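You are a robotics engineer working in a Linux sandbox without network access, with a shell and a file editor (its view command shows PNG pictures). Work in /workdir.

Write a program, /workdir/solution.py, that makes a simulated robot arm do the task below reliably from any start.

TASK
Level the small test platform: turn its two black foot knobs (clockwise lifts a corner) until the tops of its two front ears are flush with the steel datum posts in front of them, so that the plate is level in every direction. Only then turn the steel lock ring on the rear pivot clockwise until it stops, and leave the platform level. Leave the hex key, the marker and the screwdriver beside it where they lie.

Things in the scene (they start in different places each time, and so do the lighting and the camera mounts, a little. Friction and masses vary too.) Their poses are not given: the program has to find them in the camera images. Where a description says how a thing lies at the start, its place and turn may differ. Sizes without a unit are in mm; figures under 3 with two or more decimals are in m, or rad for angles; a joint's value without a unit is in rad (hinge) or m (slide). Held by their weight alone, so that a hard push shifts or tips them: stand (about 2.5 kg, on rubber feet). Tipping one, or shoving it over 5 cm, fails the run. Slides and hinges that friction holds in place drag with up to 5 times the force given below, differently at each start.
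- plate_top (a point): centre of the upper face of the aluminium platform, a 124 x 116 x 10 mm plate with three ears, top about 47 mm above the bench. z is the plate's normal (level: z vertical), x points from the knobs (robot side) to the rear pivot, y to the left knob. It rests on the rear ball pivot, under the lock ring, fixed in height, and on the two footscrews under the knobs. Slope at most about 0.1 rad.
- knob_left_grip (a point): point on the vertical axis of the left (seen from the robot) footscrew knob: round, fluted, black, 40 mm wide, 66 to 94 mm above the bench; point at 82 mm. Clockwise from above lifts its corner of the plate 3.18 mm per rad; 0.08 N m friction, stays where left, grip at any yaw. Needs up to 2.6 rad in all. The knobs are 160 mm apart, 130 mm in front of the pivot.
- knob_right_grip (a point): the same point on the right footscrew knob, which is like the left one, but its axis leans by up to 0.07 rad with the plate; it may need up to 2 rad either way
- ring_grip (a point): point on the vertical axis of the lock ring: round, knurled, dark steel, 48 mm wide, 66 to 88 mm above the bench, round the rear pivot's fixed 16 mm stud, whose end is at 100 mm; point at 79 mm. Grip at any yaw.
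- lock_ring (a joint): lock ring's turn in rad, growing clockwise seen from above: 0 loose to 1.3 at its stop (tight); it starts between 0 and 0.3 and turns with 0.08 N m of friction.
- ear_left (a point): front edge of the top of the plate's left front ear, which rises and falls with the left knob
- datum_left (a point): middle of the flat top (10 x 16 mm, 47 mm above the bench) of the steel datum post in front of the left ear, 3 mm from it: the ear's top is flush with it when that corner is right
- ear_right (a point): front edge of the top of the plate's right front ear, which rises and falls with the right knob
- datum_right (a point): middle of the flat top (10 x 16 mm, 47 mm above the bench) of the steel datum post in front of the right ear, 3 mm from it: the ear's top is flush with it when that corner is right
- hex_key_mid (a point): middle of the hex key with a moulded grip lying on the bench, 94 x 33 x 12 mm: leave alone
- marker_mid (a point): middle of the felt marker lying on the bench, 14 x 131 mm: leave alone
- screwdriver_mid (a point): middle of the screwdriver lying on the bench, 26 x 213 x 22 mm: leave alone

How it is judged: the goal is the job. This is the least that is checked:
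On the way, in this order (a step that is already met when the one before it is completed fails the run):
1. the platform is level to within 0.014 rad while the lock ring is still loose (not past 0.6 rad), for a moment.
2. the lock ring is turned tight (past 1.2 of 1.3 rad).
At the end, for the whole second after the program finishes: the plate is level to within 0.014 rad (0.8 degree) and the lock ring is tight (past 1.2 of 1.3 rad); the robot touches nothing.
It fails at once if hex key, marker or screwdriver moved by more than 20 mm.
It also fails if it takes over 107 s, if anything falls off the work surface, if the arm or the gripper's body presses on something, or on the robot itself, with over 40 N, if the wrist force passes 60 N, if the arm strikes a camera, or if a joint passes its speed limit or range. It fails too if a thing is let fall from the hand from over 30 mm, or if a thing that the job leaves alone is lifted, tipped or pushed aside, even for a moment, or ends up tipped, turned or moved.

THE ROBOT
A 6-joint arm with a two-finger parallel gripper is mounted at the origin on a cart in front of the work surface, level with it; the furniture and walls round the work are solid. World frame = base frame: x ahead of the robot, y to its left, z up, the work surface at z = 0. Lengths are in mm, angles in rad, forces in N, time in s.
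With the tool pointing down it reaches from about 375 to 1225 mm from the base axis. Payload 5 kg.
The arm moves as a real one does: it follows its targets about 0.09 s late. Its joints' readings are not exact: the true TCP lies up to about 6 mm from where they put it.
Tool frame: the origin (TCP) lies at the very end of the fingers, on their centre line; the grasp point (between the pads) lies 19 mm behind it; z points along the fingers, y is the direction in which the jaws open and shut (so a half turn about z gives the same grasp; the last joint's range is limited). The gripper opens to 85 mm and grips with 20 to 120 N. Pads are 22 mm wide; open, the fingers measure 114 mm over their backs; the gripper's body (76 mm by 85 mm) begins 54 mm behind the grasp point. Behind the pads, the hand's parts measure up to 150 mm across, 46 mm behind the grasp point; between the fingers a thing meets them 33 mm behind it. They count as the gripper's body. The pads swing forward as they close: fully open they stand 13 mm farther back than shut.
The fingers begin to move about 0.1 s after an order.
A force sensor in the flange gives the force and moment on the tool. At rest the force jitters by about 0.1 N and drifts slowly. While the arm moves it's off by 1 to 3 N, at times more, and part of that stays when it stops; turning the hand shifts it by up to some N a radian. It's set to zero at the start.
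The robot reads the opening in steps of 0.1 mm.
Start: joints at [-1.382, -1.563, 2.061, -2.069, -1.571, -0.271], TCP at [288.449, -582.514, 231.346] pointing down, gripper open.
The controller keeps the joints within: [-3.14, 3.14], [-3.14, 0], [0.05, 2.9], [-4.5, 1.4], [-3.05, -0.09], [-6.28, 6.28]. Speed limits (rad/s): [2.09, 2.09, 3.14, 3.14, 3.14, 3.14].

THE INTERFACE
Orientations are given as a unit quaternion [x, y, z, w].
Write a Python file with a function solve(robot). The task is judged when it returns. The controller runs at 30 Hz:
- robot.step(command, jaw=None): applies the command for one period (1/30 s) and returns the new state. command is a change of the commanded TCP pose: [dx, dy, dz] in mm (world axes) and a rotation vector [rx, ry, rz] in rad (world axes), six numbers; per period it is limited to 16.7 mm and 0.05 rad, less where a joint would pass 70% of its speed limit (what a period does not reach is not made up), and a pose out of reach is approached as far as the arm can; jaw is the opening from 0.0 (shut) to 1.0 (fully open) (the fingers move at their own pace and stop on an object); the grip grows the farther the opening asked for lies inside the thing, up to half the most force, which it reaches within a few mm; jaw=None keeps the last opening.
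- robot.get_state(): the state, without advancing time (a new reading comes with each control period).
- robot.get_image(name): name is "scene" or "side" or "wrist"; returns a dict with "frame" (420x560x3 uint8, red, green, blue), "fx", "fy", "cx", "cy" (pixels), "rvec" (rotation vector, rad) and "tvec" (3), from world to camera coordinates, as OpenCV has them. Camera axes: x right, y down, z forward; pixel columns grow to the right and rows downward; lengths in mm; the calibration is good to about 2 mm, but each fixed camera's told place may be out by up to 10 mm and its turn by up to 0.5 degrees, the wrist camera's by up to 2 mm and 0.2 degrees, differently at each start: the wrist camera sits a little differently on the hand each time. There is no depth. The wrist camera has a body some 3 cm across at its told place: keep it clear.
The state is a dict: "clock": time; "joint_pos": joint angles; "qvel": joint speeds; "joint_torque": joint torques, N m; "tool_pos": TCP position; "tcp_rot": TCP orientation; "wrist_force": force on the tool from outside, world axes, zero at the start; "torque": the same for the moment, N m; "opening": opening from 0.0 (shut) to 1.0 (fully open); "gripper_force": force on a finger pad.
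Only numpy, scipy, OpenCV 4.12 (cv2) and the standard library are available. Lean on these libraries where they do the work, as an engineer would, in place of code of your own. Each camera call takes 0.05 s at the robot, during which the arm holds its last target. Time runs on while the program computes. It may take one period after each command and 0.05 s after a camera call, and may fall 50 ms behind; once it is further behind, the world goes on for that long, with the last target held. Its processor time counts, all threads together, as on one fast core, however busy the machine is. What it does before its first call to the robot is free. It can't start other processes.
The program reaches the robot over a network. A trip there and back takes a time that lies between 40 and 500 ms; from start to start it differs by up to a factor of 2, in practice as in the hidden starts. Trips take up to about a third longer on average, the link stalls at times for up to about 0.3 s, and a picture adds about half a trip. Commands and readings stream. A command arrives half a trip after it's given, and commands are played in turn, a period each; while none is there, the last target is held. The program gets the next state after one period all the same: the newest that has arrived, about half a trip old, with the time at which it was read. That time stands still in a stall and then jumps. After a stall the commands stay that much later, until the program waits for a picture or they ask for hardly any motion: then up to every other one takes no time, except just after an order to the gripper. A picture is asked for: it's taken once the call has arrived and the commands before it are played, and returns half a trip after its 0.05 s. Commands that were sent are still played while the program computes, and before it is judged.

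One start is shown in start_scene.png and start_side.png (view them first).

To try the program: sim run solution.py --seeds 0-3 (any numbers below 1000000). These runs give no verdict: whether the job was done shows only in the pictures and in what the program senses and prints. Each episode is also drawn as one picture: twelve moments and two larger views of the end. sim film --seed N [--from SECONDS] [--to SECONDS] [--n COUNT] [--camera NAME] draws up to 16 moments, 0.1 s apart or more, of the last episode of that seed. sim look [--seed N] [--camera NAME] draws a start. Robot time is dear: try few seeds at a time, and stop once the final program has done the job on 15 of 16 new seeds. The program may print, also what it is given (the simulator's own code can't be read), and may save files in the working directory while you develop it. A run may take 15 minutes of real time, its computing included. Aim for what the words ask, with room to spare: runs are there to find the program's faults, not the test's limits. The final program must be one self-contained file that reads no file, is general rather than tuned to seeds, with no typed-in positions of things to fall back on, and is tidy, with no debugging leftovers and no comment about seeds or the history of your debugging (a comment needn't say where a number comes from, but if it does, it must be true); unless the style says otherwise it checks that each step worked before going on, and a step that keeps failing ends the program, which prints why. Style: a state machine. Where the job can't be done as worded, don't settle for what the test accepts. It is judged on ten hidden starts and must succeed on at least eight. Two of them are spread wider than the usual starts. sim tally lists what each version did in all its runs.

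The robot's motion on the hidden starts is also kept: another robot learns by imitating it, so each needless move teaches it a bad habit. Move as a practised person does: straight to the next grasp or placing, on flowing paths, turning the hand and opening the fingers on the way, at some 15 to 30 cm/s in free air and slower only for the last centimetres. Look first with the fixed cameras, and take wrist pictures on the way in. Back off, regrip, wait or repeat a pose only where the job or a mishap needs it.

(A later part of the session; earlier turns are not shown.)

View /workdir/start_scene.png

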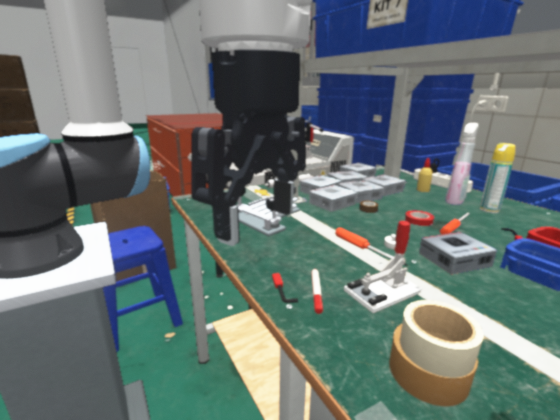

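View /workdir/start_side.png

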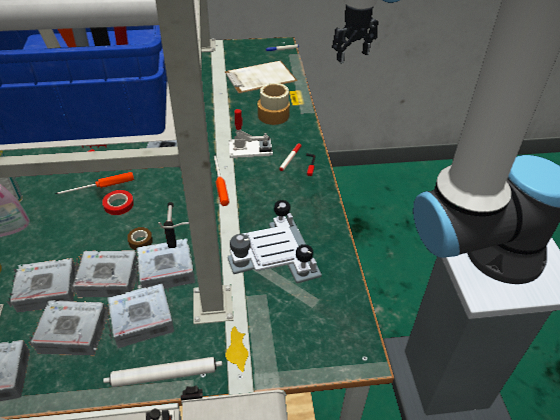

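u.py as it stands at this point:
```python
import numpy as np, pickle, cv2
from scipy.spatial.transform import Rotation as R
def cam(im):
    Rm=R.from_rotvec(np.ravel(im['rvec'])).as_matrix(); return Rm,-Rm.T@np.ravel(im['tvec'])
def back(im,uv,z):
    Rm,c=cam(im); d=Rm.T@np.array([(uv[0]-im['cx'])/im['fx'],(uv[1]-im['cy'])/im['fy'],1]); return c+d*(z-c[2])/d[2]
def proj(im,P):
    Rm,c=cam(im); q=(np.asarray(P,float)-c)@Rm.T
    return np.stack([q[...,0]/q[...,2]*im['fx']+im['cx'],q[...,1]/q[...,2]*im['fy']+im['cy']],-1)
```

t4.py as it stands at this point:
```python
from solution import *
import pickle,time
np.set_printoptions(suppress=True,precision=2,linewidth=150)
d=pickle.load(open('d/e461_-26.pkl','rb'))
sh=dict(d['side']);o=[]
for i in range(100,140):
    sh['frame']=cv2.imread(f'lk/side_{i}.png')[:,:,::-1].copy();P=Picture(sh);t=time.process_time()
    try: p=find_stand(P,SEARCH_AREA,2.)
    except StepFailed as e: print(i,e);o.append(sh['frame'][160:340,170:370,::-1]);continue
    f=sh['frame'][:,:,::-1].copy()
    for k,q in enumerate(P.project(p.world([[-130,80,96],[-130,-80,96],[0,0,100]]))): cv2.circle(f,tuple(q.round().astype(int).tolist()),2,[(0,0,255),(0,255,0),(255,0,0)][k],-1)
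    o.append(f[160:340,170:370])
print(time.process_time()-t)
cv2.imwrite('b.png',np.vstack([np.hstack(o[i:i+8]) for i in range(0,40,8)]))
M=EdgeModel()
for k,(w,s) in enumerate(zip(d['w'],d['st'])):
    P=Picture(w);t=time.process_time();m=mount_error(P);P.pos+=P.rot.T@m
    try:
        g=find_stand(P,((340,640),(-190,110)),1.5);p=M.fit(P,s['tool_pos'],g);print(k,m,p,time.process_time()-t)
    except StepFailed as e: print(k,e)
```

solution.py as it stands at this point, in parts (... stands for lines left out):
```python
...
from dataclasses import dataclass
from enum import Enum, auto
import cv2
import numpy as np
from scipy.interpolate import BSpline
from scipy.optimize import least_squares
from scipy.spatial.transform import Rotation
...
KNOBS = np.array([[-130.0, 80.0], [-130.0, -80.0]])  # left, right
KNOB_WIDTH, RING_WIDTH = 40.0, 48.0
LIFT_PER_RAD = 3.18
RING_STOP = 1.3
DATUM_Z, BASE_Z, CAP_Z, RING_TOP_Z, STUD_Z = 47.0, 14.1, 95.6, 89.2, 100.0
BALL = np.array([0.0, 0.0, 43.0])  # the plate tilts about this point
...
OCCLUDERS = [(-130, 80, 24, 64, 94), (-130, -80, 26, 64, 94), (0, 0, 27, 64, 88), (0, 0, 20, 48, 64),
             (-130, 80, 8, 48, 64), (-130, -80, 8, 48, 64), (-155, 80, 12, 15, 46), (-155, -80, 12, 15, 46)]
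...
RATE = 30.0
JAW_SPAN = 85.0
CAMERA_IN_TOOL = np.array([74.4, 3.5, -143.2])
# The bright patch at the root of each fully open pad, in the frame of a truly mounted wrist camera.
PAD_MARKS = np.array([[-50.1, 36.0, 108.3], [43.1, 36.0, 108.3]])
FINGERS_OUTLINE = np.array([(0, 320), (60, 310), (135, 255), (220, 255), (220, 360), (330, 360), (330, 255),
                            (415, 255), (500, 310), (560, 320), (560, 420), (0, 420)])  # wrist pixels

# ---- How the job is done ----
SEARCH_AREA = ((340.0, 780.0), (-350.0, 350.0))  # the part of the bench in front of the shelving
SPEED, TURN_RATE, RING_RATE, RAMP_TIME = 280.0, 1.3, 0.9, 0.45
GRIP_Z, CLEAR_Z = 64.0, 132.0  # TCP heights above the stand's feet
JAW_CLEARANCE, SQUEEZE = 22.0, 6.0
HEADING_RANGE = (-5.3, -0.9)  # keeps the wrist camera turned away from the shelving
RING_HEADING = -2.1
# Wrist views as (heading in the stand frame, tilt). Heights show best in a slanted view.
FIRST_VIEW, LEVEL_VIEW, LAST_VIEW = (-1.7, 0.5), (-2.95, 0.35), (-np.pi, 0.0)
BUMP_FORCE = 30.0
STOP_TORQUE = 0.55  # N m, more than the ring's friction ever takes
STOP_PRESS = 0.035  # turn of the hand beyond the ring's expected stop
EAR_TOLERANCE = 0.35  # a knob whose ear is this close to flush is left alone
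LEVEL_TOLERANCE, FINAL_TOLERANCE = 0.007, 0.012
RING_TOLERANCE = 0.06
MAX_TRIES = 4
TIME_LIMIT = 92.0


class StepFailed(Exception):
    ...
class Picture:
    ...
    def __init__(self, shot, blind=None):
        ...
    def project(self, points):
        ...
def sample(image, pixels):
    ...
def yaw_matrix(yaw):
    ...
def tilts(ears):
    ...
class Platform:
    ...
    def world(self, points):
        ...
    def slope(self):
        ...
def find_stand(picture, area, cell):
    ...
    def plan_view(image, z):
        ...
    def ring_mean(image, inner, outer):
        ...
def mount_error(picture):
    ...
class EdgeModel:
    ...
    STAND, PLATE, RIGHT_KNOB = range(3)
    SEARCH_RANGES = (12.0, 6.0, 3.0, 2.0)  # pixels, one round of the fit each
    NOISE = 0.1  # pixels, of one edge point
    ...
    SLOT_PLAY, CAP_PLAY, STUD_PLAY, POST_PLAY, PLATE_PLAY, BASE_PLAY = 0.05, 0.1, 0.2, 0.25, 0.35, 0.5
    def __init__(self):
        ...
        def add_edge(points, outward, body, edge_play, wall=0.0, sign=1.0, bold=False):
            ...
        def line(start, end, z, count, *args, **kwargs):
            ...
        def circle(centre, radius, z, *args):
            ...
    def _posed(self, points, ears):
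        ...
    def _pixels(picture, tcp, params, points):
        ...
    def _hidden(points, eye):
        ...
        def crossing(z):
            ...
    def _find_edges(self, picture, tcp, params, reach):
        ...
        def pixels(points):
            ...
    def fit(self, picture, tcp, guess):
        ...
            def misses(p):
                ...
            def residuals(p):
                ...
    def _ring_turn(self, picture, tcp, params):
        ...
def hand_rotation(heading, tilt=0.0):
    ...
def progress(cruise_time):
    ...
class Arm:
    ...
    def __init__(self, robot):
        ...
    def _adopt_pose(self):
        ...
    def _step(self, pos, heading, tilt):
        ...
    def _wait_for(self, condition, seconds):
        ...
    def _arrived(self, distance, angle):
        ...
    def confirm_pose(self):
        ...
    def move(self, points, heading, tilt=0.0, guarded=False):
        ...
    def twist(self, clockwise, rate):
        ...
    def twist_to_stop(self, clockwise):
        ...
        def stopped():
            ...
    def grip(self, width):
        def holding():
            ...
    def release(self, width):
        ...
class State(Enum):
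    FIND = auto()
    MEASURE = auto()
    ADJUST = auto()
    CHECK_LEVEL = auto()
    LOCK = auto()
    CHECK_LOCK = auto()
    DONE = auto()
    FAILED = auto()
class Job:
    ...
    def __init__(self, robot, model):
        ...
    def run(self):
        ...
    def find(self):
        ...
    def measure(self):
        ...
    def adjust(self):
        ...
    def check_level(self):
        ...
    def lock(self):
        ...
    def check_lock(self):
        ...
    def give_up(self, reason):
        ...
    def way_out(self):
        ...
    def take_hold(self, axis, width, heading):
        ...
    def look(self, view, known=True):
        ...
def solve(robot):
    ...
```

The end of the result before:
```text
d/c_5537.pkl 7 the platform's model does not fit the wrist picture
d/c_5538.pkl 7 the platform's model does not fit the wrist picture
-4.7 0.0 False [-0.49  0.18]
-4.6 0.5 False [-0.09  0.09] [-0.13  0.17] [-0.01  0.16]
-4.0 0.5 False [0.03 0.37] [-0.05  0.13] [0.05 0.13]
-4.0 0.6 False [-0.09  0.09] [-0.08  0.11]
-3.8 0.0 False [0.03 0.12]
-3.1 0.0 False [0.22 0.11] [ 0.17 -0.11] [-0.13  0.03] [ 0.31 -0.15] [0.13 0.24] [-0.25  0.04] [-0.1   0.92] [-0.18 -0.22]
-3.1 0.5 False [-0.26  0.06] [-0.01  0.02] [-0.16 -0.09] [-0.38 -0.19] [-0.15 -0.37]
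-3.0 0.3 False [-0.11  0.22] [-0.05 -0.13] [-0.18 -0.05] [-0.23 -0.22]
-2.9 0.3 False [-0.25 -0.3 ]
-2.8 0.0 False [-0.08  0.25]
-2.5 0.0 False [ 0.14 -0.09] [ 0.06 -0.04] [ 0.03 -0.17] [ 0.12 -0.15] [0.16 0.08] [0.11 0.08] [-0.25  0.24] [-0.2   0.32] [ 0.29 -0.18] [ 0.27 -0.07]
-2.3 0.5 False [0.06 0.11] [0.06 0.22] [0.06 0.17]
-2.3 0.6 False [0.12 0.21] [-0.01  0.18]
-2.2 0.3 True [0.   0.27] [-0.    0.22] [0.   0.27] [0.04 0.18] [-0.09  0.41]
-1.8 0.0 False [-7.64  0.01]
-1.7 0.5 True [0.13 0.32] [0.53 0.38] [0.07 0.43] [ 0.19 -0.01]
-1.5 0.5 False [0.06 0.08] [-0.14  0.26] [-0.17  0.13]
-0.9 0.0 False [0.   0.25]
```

```bash
cd /workdir; sed -i 's/LEVEL_TOLERANCE, FINAL_TOLERANCE = 0.007, 0.012/LEVEL_TOLERANCE, FINAL_TOLERANCE = 0.007, 0.014/' solution.py
python3 - <<'E'
from u import *
img=np.full((900,1600,3),255,np.uint8)
for r,f in enumerate(('d_5561','d_5574','d_5719')):
    L=[x for _,_,x in pickle.load(open(f'd/{f}.pkl','rb'))['log']]
    t=np.array([x['clock'] for x in L]);t,i=np.unique(t,return_index=True);P=np.array([L[k]['tool_pos'] for k in i]);q=np.array([L[k]['qvel'][5] for k in i]);o=np.array([L[k]['opening'] for k in i])
    v=np.r_[0,np.linalg.norm(np.diff(P,axis=0),axis=1)/np.diff(t)]
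    for y,c in((v*.8,(0,0,255)),(P[:,2],(0,150,0)),(abs(q)*100,(255,0,0)),(o*85,(0,0,0))): cv2.polylines(img,[np.c_[t*72,290+300*r-y].astype(np.int32)],False,c)
cv2.imwrite('a.png',img)
E
sim film --seed 102 --from 23 --to 30 --n 8 --camera side
(cat solution.py; cat <<'E'

_fit=EdgeModel.fit;_n=[0]
def bad(s,*a):
    _n[0]+=1
    if _n[0] in (1,3): raise StepFailed('injected')
    p=_fit(s,*a)
    if _n[0]==2: p.ears[1]+=2.0
    if _n[0]==5: p.ring+=0.5
    return p
EdgeModel.fit=bad
E
echo "TAG='f';SURVEY=[];SPIN=0;LOW=0"; cat wrap.py) > dev.py; sim run dev.py --seeds 101; python3 t6.py f v
```

View /workdir/a.png

```text
picture: /workdir/pics/part_0_102.png
seed 101: ran (30.54 s, 0.1 s of it while the program computed)
  peaks (forces smoothed over 0.04 s; joint_speed as a share of its limit): {'wrist_N': 17.39, 'joint_speed': 0.45}
  printed:
    MEASURE failed: injected
    CHECK_LEVEL failed: injected
    The plate still slopes by 0.019 rad
    LOCK failed: no stop was felt
    The ring is only at 0.98 rad
    Done: slope 0.0027 rad, ring at 1.31 rad
    END 29.1417 [-0.88 -0.68  0.6 ] [642.73 -61.66   2.91] 0.2 q3max 2.47 q6max 4.64 tz 1.47
    d/f_5513.pkl
seed 101 drawn, picture: /workdir/pics/film_13_101.png
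1 run
d/f_5513.pkl 0 [-1.72  0.5 ] [-13.05  -0.45] truth [-13.01  -0.63] err [-0.04  0.18] slope 0.0933 agree [0.96 0.99] [642.87 -62.2    2.15] 0.200 bias 0.41 ring 0.272
d/f_5513.pkl 1 [-1.91  0.5 ] [-13.1   -0.33] truth [-13.04  -0.69] err [-0.06  0.36] slope 0.0934 agree [0.97 0.99] [642.69 -62.23   2.14] 0.200 bias 0.45 ring 0.266
d/f_5513.pkl 2 [-2.96  0.35] [ 0.13 -2.32] truth [ 0.11 -2.33] err [0.02 0.  ] slope 0.0174 agree [0.96 0.99] [642.1  -61.67   2.52] 0.206 bias 0.50 ring 0.259
d/f_5513.pkl 3 [-3.15  0.35] [-0.14 -2.71] truth [ 0.13 -2.32] err [-0.27 -0.39] slope 0.0174 agree [0.99 0.99] [642.21 -61.69   2.75] 0.207 bias 0.51 ring 0.258
d/f_5513.pkl 4 [-2.95  0.35] [0.02 0.29] truth [0.12 0.38] err [-0.1 -0.1] slope 0.0025 agree [0.99 0.99] [642.17 -61.67   2.61] 0.207 bias 0.50 ring 0.259
d/f_5513.pkl 5 [-3.14  0.  ] [0.18 0.77] truth [0.11 0.38] err [0.07 0.39] slope 0.0025 agree [0.99 0.99] [642.56 -61.38   2.89] 0.210 bias 0.44 ring 0.980
d/f_5513.pkl 6 [-3.13  0.  ] [0.03 0.38] truth [0.11 0.37] err [-0.08  0.01] slope 0.0025 agree [0.99 0.99] [642.73 -61.66   2.91] 0.204 bias 0.43 ring 1.308
-3.1 0.0 False [0.07 0.39] [-0.08  0.01]
-3.1 0.4 False [-0.27 -0.39]
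-3.0 0.3 False [0.02 0.  ] [-0.1 -0.1]
-1.9 0.5 False [-0.06  0.36]
-1.7 0.5 True [-0.04  0.18]
```

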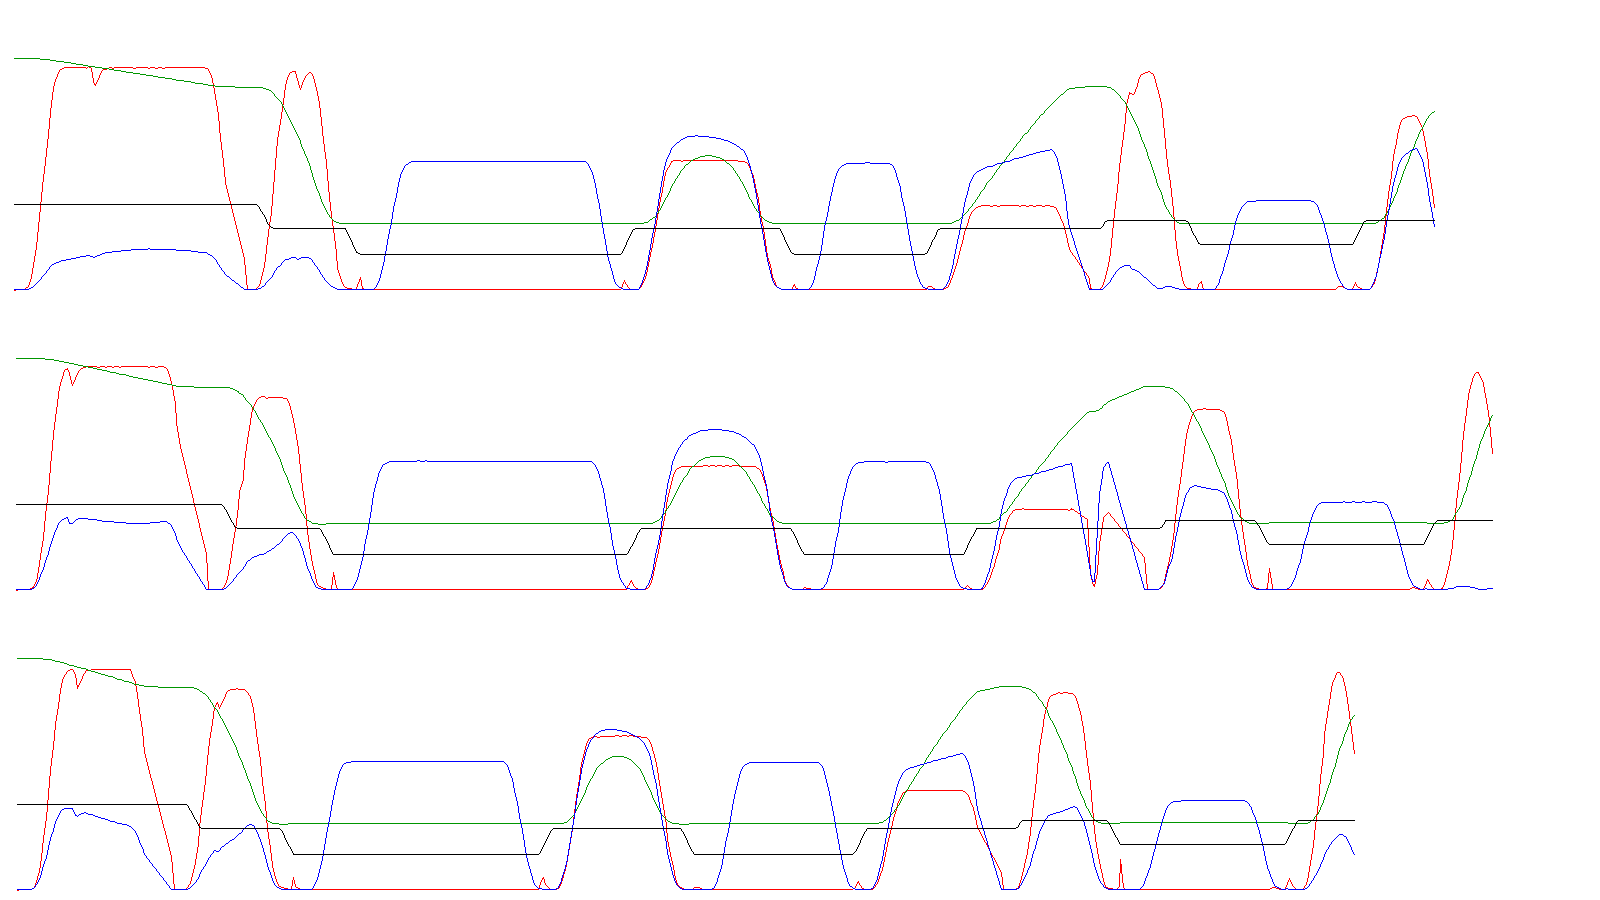

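View /workdir/pics/part_0_102.png

```bash
cd /workdir; sed -i 's/280.0, 1.3, 0.9, 0.45/280.0, 1.4, 0.9, 0.45/' solution.py; cat solution.py | sed -n 1,330p; awk 'length>120' solution.py
```

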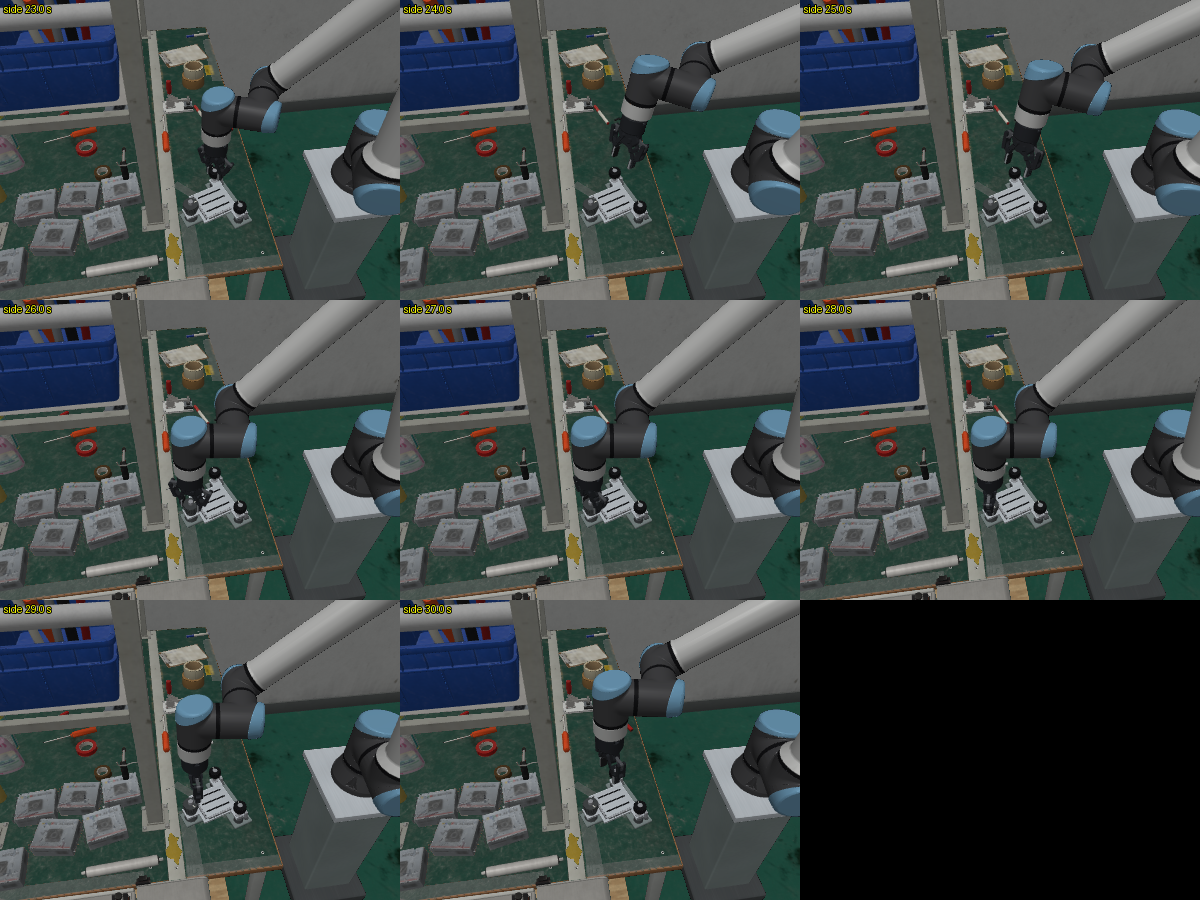

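```text
"""Level the test platform with its two foot knobs, then tighten its lock ring.

The side camera finds the stand. A model of the stand and its plate is then fitted to the edges in
a wrist picture, which tells how far each ear lies from its datum post and so how far to turn each
knob. Further wrist pictures confirm the level before the ring is touched, and the lock after it.

Lengths are in mm and angles in rad. The stand frame has its origin on the bench under the rear
pivot, x from the knobs to the pivot, y to the left knob and z up. The hand's heading is the
azimuth of the side that carries the wrist camera; a clockwise turn lowers it.
"""
from dataclasses import dataclass
from enum import Enum, auto

import cv2
import numpy as np
from scipy.interpolate import BSpline
from scipy.optimize import least_squares
from scipy.spatial.transform import Rotation

# ---- The platform (stand frame) ----
KNOBS = np.array([[-130.0, 80.0], [-130.0, -80.0]])  # left, right
KNOB_WIDTH, RING_WIDTH = 40.0, 48.0
LIFT_PER_RAD = 3.18
RING_STOP = 1.3
DATUM_Z, BASE_Z, CAP_Z, RING_TOP_Z, STUD_Z = 47.0, 14.1, 95.6, 89.2, 100.0
BALL = np.array([0.0, 0.0, 43.0])  # the plate tilts about this point
# Upright cylinders that can hide an edge: x, y, radius, bottom, top.
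OCCLUDERS = [(-130, 80, 24, 64, 94), (-130, -80, 26, 64, 94), (0, 0, 27, 64, 88), (0, 0, 20, 48, 64),
             (-130, 80, 8, 48, 64), (-130, -80, 8, 48, 64), (-155, 80, 12, 15, 46), (-155, -80, 12, 15, 46)]

# ---- The hand ----
RATE = 30.0
JAW_SPAN = 85.0
CAMERA_IN_TOOL = np.array([74.4, 3.5, -143.2])
# The bright patch at the root of each fully open pad, in the frame of a truly mounted wrist camera.
PAD_MARKS = np.array([[-50.1, 36.0, 108.3], [43.1, 36.0, 108.3]])
FINGERS_OUTLINE = np.array([(0, 320), (60, 310), (135, 255), (220, 255), (220, 360), (330, 360), (330, 255),
                            (415, 255), (500, 310), (560, 320), (560, 420), (0, 420)])  # wrist pixels

# ---- How the job is done ----
SEARCH_AREA = ((340.0, 780.0), (-350.0, 350.0))  # the part of the bench in front of the shelving
SPEED, TURN_RATE, RING_RATE, RAMP_TIME = 280.0, 1.4, 0.9, 0.45
GRIP_Z, CLEAR_Z = 64.0, 132.0  # TCP heights above the stand's feet
JAW_CLEARANCE, SQUEEZE = 22.0, 6.0
HEADING_RANGE = (-5.3, -0.9)  # keeps the wrist camera turned away from the shelving
RING_HEADING = -2.1
# Wrist views as (heading in the stand frame, tilt). Heights show best in a slanted view.
FIRST_VIEW, LEVEL_VIEW, LAST_VIEW = (-1.7, 0.5), (-2.95, 0.35), (-np.pi, 0.0)
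BUMP_FORCE = 30.0
STOP_TORQUE = 0.55  # N m, more than the ring's friction ever takes
STOP_PRESS = 0.035  # turn of the hand beyond the ring's expected stop
EAR_TOLERANCE = 0.35  # a knob whose ear is this close to flush is left alone
LEVEL_TOLERANCE, FINAL_TOLERANCE = 0.007, 0.014
RING_TOLERANCE = 0.06
MAX_TRIES = 4
TIME_LIMIT = 92.0


class StepFailed(Exception):
    """A step did not have the effect it should have."""


# ======================================== Vision ========================================

class Picture:
    """A camera frame with its calibration; blind is the outline of a part of it to ignore."""

    def __init__(self, shot, blind=None):
        self.frame = shot["frame"]
        self.blind = np.zeros(self.frame.shape[:2], np.float32)
        if blind is not None:
            cv2.fillPoly(self.blind, [blind], 1.0)
        self.red = self.frame[..., 0].astype(np.float32)  # metal is bright in it and the green bench dark
        self.focal = np.array([shot["fx"], shot["fy"]])
        self.centre = np.array([shot["cx"], shot["cy"]])
        self.rot = Rotation.from_rotvec(np.ravel(shot["rvec"])).as_matrix()
        self.pos = -self.rot.T @ np.ravel(shot["tvec"])

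    def project(self, points):
        q = (points - self.pos) @ self.rot.T
        return q[..., :2] / q[..., 2:] * self.focal + self.centre


def sample(image, pixels):
    """Interpolated image values at a two-dimensional array of pixel positions."""
    return cv2.remap(image, pixels.astype(np.float32), None, cv2.INTER_LINEAR)


def yaw_matrix(yaw):
    c, s = np.cos(yaw), np.sin(yaw)
    return np.array([[c, -s, 0.0], [s, c, 0.0], [0.0, 0.0, 1.0]])


def tilts(ears):
    """Rotations of the right knob and of the plate when the (left, right) corners stand this far above flush.

    Each corner swings about the line from the pivot to the other knob.
    """
    left = cv2.Rodrigues(ears[0] * np.array([1 / 160, 1 / 260, 0.0]))[0]
    right = cv2.Rodrigues(ears[1] * np.array([-1 / 160, 1 / 260, 0.0]))[0]
    return left, left @ right


@dataclass
class Platform:
    """Where the stand is and how the plate and the ring stand on it."""
    origin: np.ndarray
    yaw: float
    ears: np.ndarray  # (left, right) corner heights above flush, at the knobs
    ring: float = 0.0

    def world(self, points):
        return np.asarray(points) @ yaw_matrix(self.yaw).T + self.origin

    @property
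    def slope(self):
        return float(np.hypot(*tilts(self.ears)[1][:2, 2]))


def find_stand(picture, area, cell):
    """Rough pose from two bright caps in black knobs, the right distance apart and beside a bright plate."""
    grid = np.stack(np.meshgrid(*(np.arange(*span, cell) for span in area), indexing="ij"), -1)

    def plan_view(image, z):
        return sample(image, picture.project(np.dstack([grid, np.full(grid.shape[:2], z)])))

    def ring_mean(image, inner, outer):
        ticks = np.arange(-int(outer / cell), int(outer / cell) + 1) * cell
        radius = np.hypot(*np.meshgrid(ticks, ticks))
        kernel = ((radius >= inner) & (radius <= outer)).astype(np.float32)
        return cv2.filter2D(image, -1, kernel / kernel.sum())

    tops = plan_view(picture.frame.max(2).astype(np.float32), CAP_Z)
    cap, knob = ring_mean(tops, 0.0, 7.0), ring_mean(tops, 10.0, 17.0)
    score = (cap - knob) / (cap + knob + 40.0) * (plan_view(picture.blind, CAP_Z) == 0)
    plate = cv2.blur(plan_view(picture.red, DATUM_Z), (int(60 / cell),) * 2)
    peaks = (score == cv2.dilate(score, np.ones((int(24 / cell),) * 2))) & (score > 0.15)
    spots, scores = grid[peaks], score[peaks]

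    best, found = 0.0, None
    for i, j in np.argwhere(np.abs(np.linalg.norm(spots[:, None] - spots, axis=2) - 160.0) < 12.0):
        across = spots[i] - spots[j]
        yaw = np.arctan2(-across[0], across[1])
        ahead = np.array([np.cos(yaw), np.sin(yaw)])
        middle = np.round(((spots[i] + spots[j]) / 2 + 50.0 * ahead - grid[0, 0]) / cell).astype(int)
        if abs(yaw) > 1.25 or (middle < 0).any() or (middle >= plate.shape).any():  # the knobs face the robot
            continue
        merit = min(scores[i], scores[j]) * (plate[tuple(middle)] / plate.max()) ** 2
        if merit > max(best, 0.1):
            origin = np.append(spots[i], 0.0) - yaw_matrix(yaw) @ np.append(KNOBS[0], 0.0)
            best, found = merit, Platform(origin, yaw, np.zeros(2))
    if found is None:
        raise StepFailed("the two knobs are not to be seen")
    return found


def mount_error(picture):
    """How far the wrist camera sits from its told place (camera axes), from where it sees the open pads.

    A result too large to be a mounting error is dropped.
    """
    rows, values = [], []
    for mark in PAD_MARKS:
        corner = np.round(mark[:2] / mark[2] * picture.focal + picture.centre).astype(int) - 18
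        window = picture.frame[corner[1]:corner[1] + 37, corner[0]:corner[0] + 37].min(2)
        bright = (window > 0.75 * cv2.blur(window, (3, 3)).max()).astype(np.uint8)
        _, _, stats, centroids = cv2.connectedComponentsWithStats(bright)
        patch = 1 + stats[1:, cv2.CC_STAT_AREA].argmax()
        ray = (centroids[patch] + corner - picture.centre) / picture.focal
        block = np.column_stack([np.eye(2), -ray])
        rows.append(block)
        values.append(block @ mark)
    error = np.linalg.lstsq(np.vstack(rows), np.concatenate(values), rcond=None)[0]
    return error if np.linalg.norm(error) < 6.0 else np.zeros(3)


class EdgeModel:
    """Points on the rims of the platform's upper faces, and the fit of those points to a wrist picture."""
    STAND, PLATE, RIGHT_KNOB = range(3)
    SEARCH_RANGES = (12.0, 6.0, 3.0, 2.0)  # pixels, one round of the fit each
    NOISE = 0.1  # pixels, of one edge point
    # Pixels by which the light may shift a whole edge: the more rounded the edge, the more.
    SLOT_PLAY, CAP_PLAY, STUD_PLAY, POST_PLAY, PLATE_PLAY, BASE_PLAY = 0.05, 0.1, 0.2, 0.25, 0.35, 0.5

    def __init__(self):
        rows, play = [], []

        def add_edge(points, outward, body, edge_play, wall=0.0, sign=1.0, bold=False):
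            """sign is +1 for the rim of a bright face and wall the depth of the side below it.

            Only bold edges, which have no look-alike near them, steer the first round of the fit.
            """
            for point, out in zip(points, np.broadcast_to(outward, (len(points), 2))):
                rows.append([*point, *out, 0.0, body, len(play), wall, sign, bold])
            play.append(edge_play)

        def line(start, end, z, count, *args, **kwargs):
            """A straight edge with its face on the left."""
            start, end = np.append(start, z), np.append(end, z)
            along = (end - start) / np.linalg.norm(end - start)
            add_edge(np.linspace(start + 1.8 * along, end - 1.8 * along, count), [along[1], -along[0]], *args, **kwargs)

        def circle(centre, radius, z, *args):
            for arc in np.linspace(0.0, 2 * np.pi, 24, endpoint=False).reshape(4, -1):
                out = np.column_stack([np.cos(arc), np.sin(arc)])
                add_edge([(*point, z) for point in centre + radius * out], out, *args, bold=True)

        for y in (-35.0, -5.0, 25.0):  # the dark slots
            corners = [(-127.0, y - 2.55), (-42.9, y - 2.55), (-42.9, y + 2.55), (-127.0, y + 2.55)]
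            for k, count in enumerate((20, 3, 20, 3)):
                line(corners[k], corners[(k + 1) % 4], 48.0, count, self.PLATE, self.SLOT_PLAY, sign=-1.0, bold=True)
        for start, end, count in [((-142.5, 48), (-142.5, -48), 16), ((-112, -57.7), (-19, -57.7), 16),
                                  ((-145.5, 90), (-145.5, 50), 8), ((-145.5, -50), (-145.5, -90), 8),
                                  ((-114.4, -90), (-114.4, -60), 5), ((-114.4, 60), (-114.4, 90), 5)]:
            line(start, end, 46.55, count, self.PLATE, self.PLATE_PLAY, wall=10.0)
        for y in KNOBS[:, 1]:  # the datum posts
            corners = [(-150.3, y + 7.7), (-159.5, y + 7.7), (-159.5, y - 7.7), (-150.3, y - 7.7)]
            for k, count in enumerate((3, 6, 3)):
                line(corners[k], corners[k + 1], DATUM_Z, count, self.STAND, self.POST_PLAY, wall=30.0)
        line((-170.35, 96), (-170.35, -96), BASE_Z, 30, self.STAND, self.BASE_PLAY, wall=10.0, bold=True)
        line((-166, -101.4), (-108, -101.4), BASE_Z, 8, self.STAND, self.BASE_PLAY, wall=10.0)
        line((-108, 101.4), (-166, 101.4), BASE_Z, 8, self.STAND, self.BASE_PLAY, wall=10.0)
        circle(KNOBS[0], 7.9, CAP_Z, self.STAND, self.CAP_PLAY)
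        circle(KNOBS[1], 7.9, CAP_Z, self.RIGHT_KNOB, self.CAP_PLAY)
        circle(np.zeros(2), 7.2, STUD_Z, self.STAND, self.STUD_PLAY)

        table = np.array(rows, float)
        self.points, self.outward = table[:, :3], table[:, 3:6]
        self.body, self.edge = table[:, 6:8].astype(int).T
        self.wall, self.sign, self.bold = table[:, 8], table[:, 9], table[:, 10] > 0
        self.play = np.array(play)

    # A fit's parameters: stand x, y, z and yaw; the left and right ear; the hand's unreported tilt about
    # world x and y; and the pixels by which blur spreads a bright face.
    def _posed(self, points, ears):
        points = points.copy()
        for body, tilt in zip((self.RIGHT_KNOB, self.PLATE), tilts(ears)):
            on_body = self.body == body
            points[on_body] = (points[on_body] - BALL) @ tilt.T + BALL
        return points

    @staticmethod
    def _pixels(picture, tcp, params, points):
        tilt = cv2.Rodrigues(np.append(params[6:8], 0.0))[0]
        return picture.project((points @ yaw_matrix(params[3]).T + params[:3] - tcp) @ tilt + tcp)

    @staticmethod
    def _hidden(points, eye):
        """Which points lie behind a knob, the ring, a post or the plate, seen from the eye."""
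        def crossing(z):
            share = (z - points[:, 2]) / (eye[2] - points[:, 2])
            return points[:, :2] + share[:, None] * (eye[:2] - points[:, :2]), share > 0

        hidden = np.zeros(len(points), bool)
        for x, y, radius, bottom, top in OCCLUDERS:
            for z in np.linspace(bottom, top, 4):
                at, above = crossing(z)
                hidden |= above & (np.hypot(at[:, 0] - x, at[:, 1] - y) < radius)
        at, _ = crossing(DATUM_Z - 5.0)
        return hidden | ((points[:, 2] < 20.0) & (at[:, 0] > -152.0) & (np.abs(at[:, 1]) < 96.0))

    def _find_edges(self, picture, tcp, params, reach):
        """For each model point: whether it should show, whether it was found, where, and the edge's normal."""
        def pixels(points):
            return self._pixels(picture, tcp, params, points)

        points = self._posed(self.points, params[4:6])
        here = pixels(points)
        along = pixels(points + 0.1 * np.cross([0.0, 0.0, 1.0], self.outward)) - here
        along /= np.linalg.norm(along, axis=1, keepdims=True)
        normal = along @ np.array([[0.0, 1.0], [-1.0, 0.0]])
        wall = np.sum((pixels(points - np.outer(self.wall, [0, 0, 1])) - here) * normal, 1)
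        shows = ~self._hidden(points, (picture.pos - params[:3]) @ yaw_matrix(params[3]))
        shows &= (here > 6).all(1) & (here < np.array(picture.red.shape[::-1]) - 7).all(1)
        shows &= sample(picture.blind, here[None])[0] == 0
        shows &= (wall < 0.2) | (wall > 3.0)  # a side wall seen as a thin strip would shift the edge

        offsets = np.arange(-reach - 2.0, reach + 2.1, 0.25)
        scan = here[:, None] + offsets[:, None] * normal[:, None]
        profile = np.mean([sample(picture.red, scan + k * along[:, None]) for k in (-1, 0, 1)], 0)
        step = (profile[:, :-4] - profile[:, 4:]) * self.sign[:, None]
        offsets = offsets[2:-2]
        peak = np.argmax((step * np.exp(-0.5 * (offsets / reach) ** 2))[:, 6:-6], 1) + 6
        near = peak[:, None] + np.arange(-6, 7)
        around = np.take_along_axis(step, near, 1)
        weight = np.clip(around - 0.4 * around.max(1, keepdims=True), 1e-9, None)
        shift = np.sum(weight * offsets[near], 1) / weight.sum(1)
        strong = around.max(1) > 0.25 * np.median(around.max(1)[shows]) if shows.any() else shows
        return shows, shows & strong, here + shift[:, None] * normal, normal

    def fit(self, picture, tcp, guess):
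        """The platform that best explains the picture, which was taken with the TCP at tcp."""
        params = np.array([*guess.origin, guess.yaw, *guess.ears, 0.0, 0.0, 0.4])
        prior_mean, prior_weight = np.array([0.0, 0.0, 0.4]), self.NOISE / np.array([0.004, 0.004, 0.2])
        for reach in self.SEARCH_RANGES:
            shows, used, edges, normal = self._find_edges(picture, tcp, params, reach)
            if reach == self.SEARCH_RANGES[0]:
                used &= self.bold
            if used.sum() < 60:
                raise StepFailed("too little of the platform shows in the wrist picture")

            # A shift shared by all the points of an edge counts only as much as that edge's play allows.
            edge = self.edge[used]
            count = np.maximum(np.bincount(edge, minlength=len(self.play)), 1)
            forgiven = (1.0 - 1.0 / np.sqrt(1.0 + count * (self.play / self.NOISE) ** 2)) * (reach <= 3.0)

            def misses(p):
                model = self._pixels(picture, tcp, p, self._posed(self.points, p[4:6]))
                return np.sum((model - edges) * normal, 1) + p[8] * self.sign

            def residuals(p):
                miss = misses(p)[used]
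                shared = forgiven * np.bincount(edge, miss, len(self.play)) / count
                return np.concatenate([miss - shared[edge], (p[6:] - prior_mean) * prior_weight])

            params = least_squares(residuals, params, loss="soft_l1" if reach > 3.0 else "cauchy",
                                   f_scale=0.15 * reach, x_scale="jac", max_nfev=8, ftol=1e-3).x

        agrees = used & (np.abs(misses(params)) < 0.5 + self.play[self.edge])
        for body in (self.STAND, self.PLATE):
            part = shows & (self.body == body)
            if agrees[part].sum() < max(25, 0.6 * part.sum()):
                raise StepFailed("the platform's model does not fit the wrist picture")
        return Platform(params[:3], params[3], params[4:6], self._ring_turn(picture, tcp, params))

    def _ring_turn(self, picture, tcp, params):
        """The ring's turn from its white pointer, which faces the knobs when the ring is fully loose."""
        turns = np.arange(-0.4, RING_STOP + 0.4, 0.01)
        radii = np.linspace(14.0, 20.0, 7)[:, None]
        fan = np.dstack(np.broadcast_arrays(-radii * np.cos(turns), radii * np.sin(turns), RING_TOP_Z))
```

```bash
cd /workdir; cat > t9.py <<'E'
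from solution import *
import pickle
np.set_printoptions(suppress=True,precision=2,linewidth=150)
o=[]
for f,k in(('b_5547',3),('b_5674',3),('c_5538',4),('d_5735',1)):
    d=pickle.load(open(f'd/{f}.pkl','rb'));P=Picture(d['w'][k]);X,Y=np.meshgrid(np.arange(640,800,.4),np.arange(10,170,.4),indexing='ij')
    I=sample(P.frame,P.project(np.dstack([X,Y,X*0+8])))[:,:,::-1].copy()
    for x in range(640,800,20): cv2.line(I,(0,int((x-640)*2.5)),(400,int((x-640)*2.5)),(0,0,255));cv2.putText(I,str(x),(0,int((x-640)*2.5)),0,.4,(0,255,255))
    for y in range(20,170,20): cv2.line(I,(int((y-10)*2.5),0),(int((y-10)*2.5),400),(0,0,255));cv2.putText(I,str(y),(int((y-10)*2.5),12),0,.4,(0,255,255))
    o.append(I)
cv2.imwrite('a.png',np.hstack(o))
d=pickle.load(open('d/b_5674.pkl','rb'));sh=dict(d['side'][0]);ref=sh['frame'].copy()
T=ref[300:400,20:260,0];R=[]
for i in range(100,140):
    f=cv2.imread(f'lk/side_{i}.png')[:,:,::-1].copy()
    _,_,_,l=cv2.minMaxLoc(cv2.matchTemplate(f[240:380,140:300,0],ref[280:340,180:255,0],cv2.TM_CCOEFF_NORMED))
    sh['frame']=cv2.warpAffine(f,np.array([[1,0,180-140-l[0]],[0,1,280-240-l[1]]],float),(560,420))
    p=find_stand(Picture(sh),SEARCH_AREA,2.);R.append([i,*p.origin[:2],p.yaw,*p.world([-130,80,0])[:2]])
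R=np.array(R);print(R[np.argsort(R[:,2])])
E
python3 t9.py
```

View /workdir/a.png

```text
[[ 130.    592.63 -226.9    -0.09  470.   -136.  ]
 [ 129.    583.48 -214.32    0.1   446.   -148.  ]
 [ 111.    632.91 -196.82   -0.04  506.   -112.  ]
 [ 103.    604.64 -188.35    0.19  462.   -134.  ]
 [ 106.    571.83 -175.41    0.05  438.   -102.  ]
 [ 134.    582.85 -163.52    0.06  448.    -92.  ]
 [ 120.    682.64 -160.35    0.19  540.   -106.  ]
 [ 109.    674.9  -131.67    0.19  532.    -78.  ]
 [ 136.    673.39 -126.54   -0.1   552.    -34.  ]
 [ 131.    606.03 -125.     -0.32  508.     -8.  ]
 [ 114.    643.89 -124.96   -0.14  526.    -28.  ]
 [ 125.    632.18 -120.6    -0.4   544.      4.  ]
 [ 119.    670.07 -115.41   -0.44  586.     12.  ]
 [ 107.    656.9  -113.67    0.19  514.    -60.  ]
 [ 113.    646.47 -108.98    0.27  500.    -66.  ]
 [ 100.    615.43 -108.71   -0.5   540.     24.  ]
 [ 110.    633.99 -105.18   -0.02  506.    -22.  ]
 [ 104.    622.23  -97.36   -0.29  520.     16.  ]
 [ 117.    603.51  -90.39   -0.1   482.      2.  ]
 [ 118.    644.4   -86.98   -0.3   544.     28.  ]
 [ 121.    692.99  -85.62   -0.01  564.     -4.  ]
 [ 112.    628.26  -81.21   -0.17  514.     20.  ]
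 [ 122.    600.55  -75.11   -0.19  488.     28.  ]
 [ 101.    647.24  -74.96    0.24  502.    -28.  ]
 [ 137.    637.62  -74.05    0.07  502.     -4.  ]
 [ 128.    644.91  -70.82   -0.04  518.     14.  ]
 [ 139.    642.16  -57.17   -0.39  552.     66.  ]
 [ 123.    622.05  -48.77   -0.13  504.     48.  ]
 [ 132.    623.5   -45.24    0.17  482.     12.  ]
 [ 127.    657.71  -18.83    0.44  506.     -2.  ]
 [ 133.    613.15  -18.11    0.16  472.     40.  ]
 [ 124.    649.12  -12.82    0.13  510.     50.  ]
 [ 135.    592.45    9.63    0.6   440.      2.  ]
 [ 108.    602.96   42.34   -0.01  474.    124.  ]
 [ 126.    584.13   57.44    0.47  432.     70.  ]
 [ 115.    582.77   61.82    0.33  434.     96.  ]
 [ 102.    618.23   88.95    0.37  468.    116.  ]
 [ 105.    560.82   94.53    0.12  422.    158.  ]
 [ 138.    632.13  113.44    0.47  480.    126.  ]
 [ 116.    583.73  164.66    0.66  432.    148.  ]]
```

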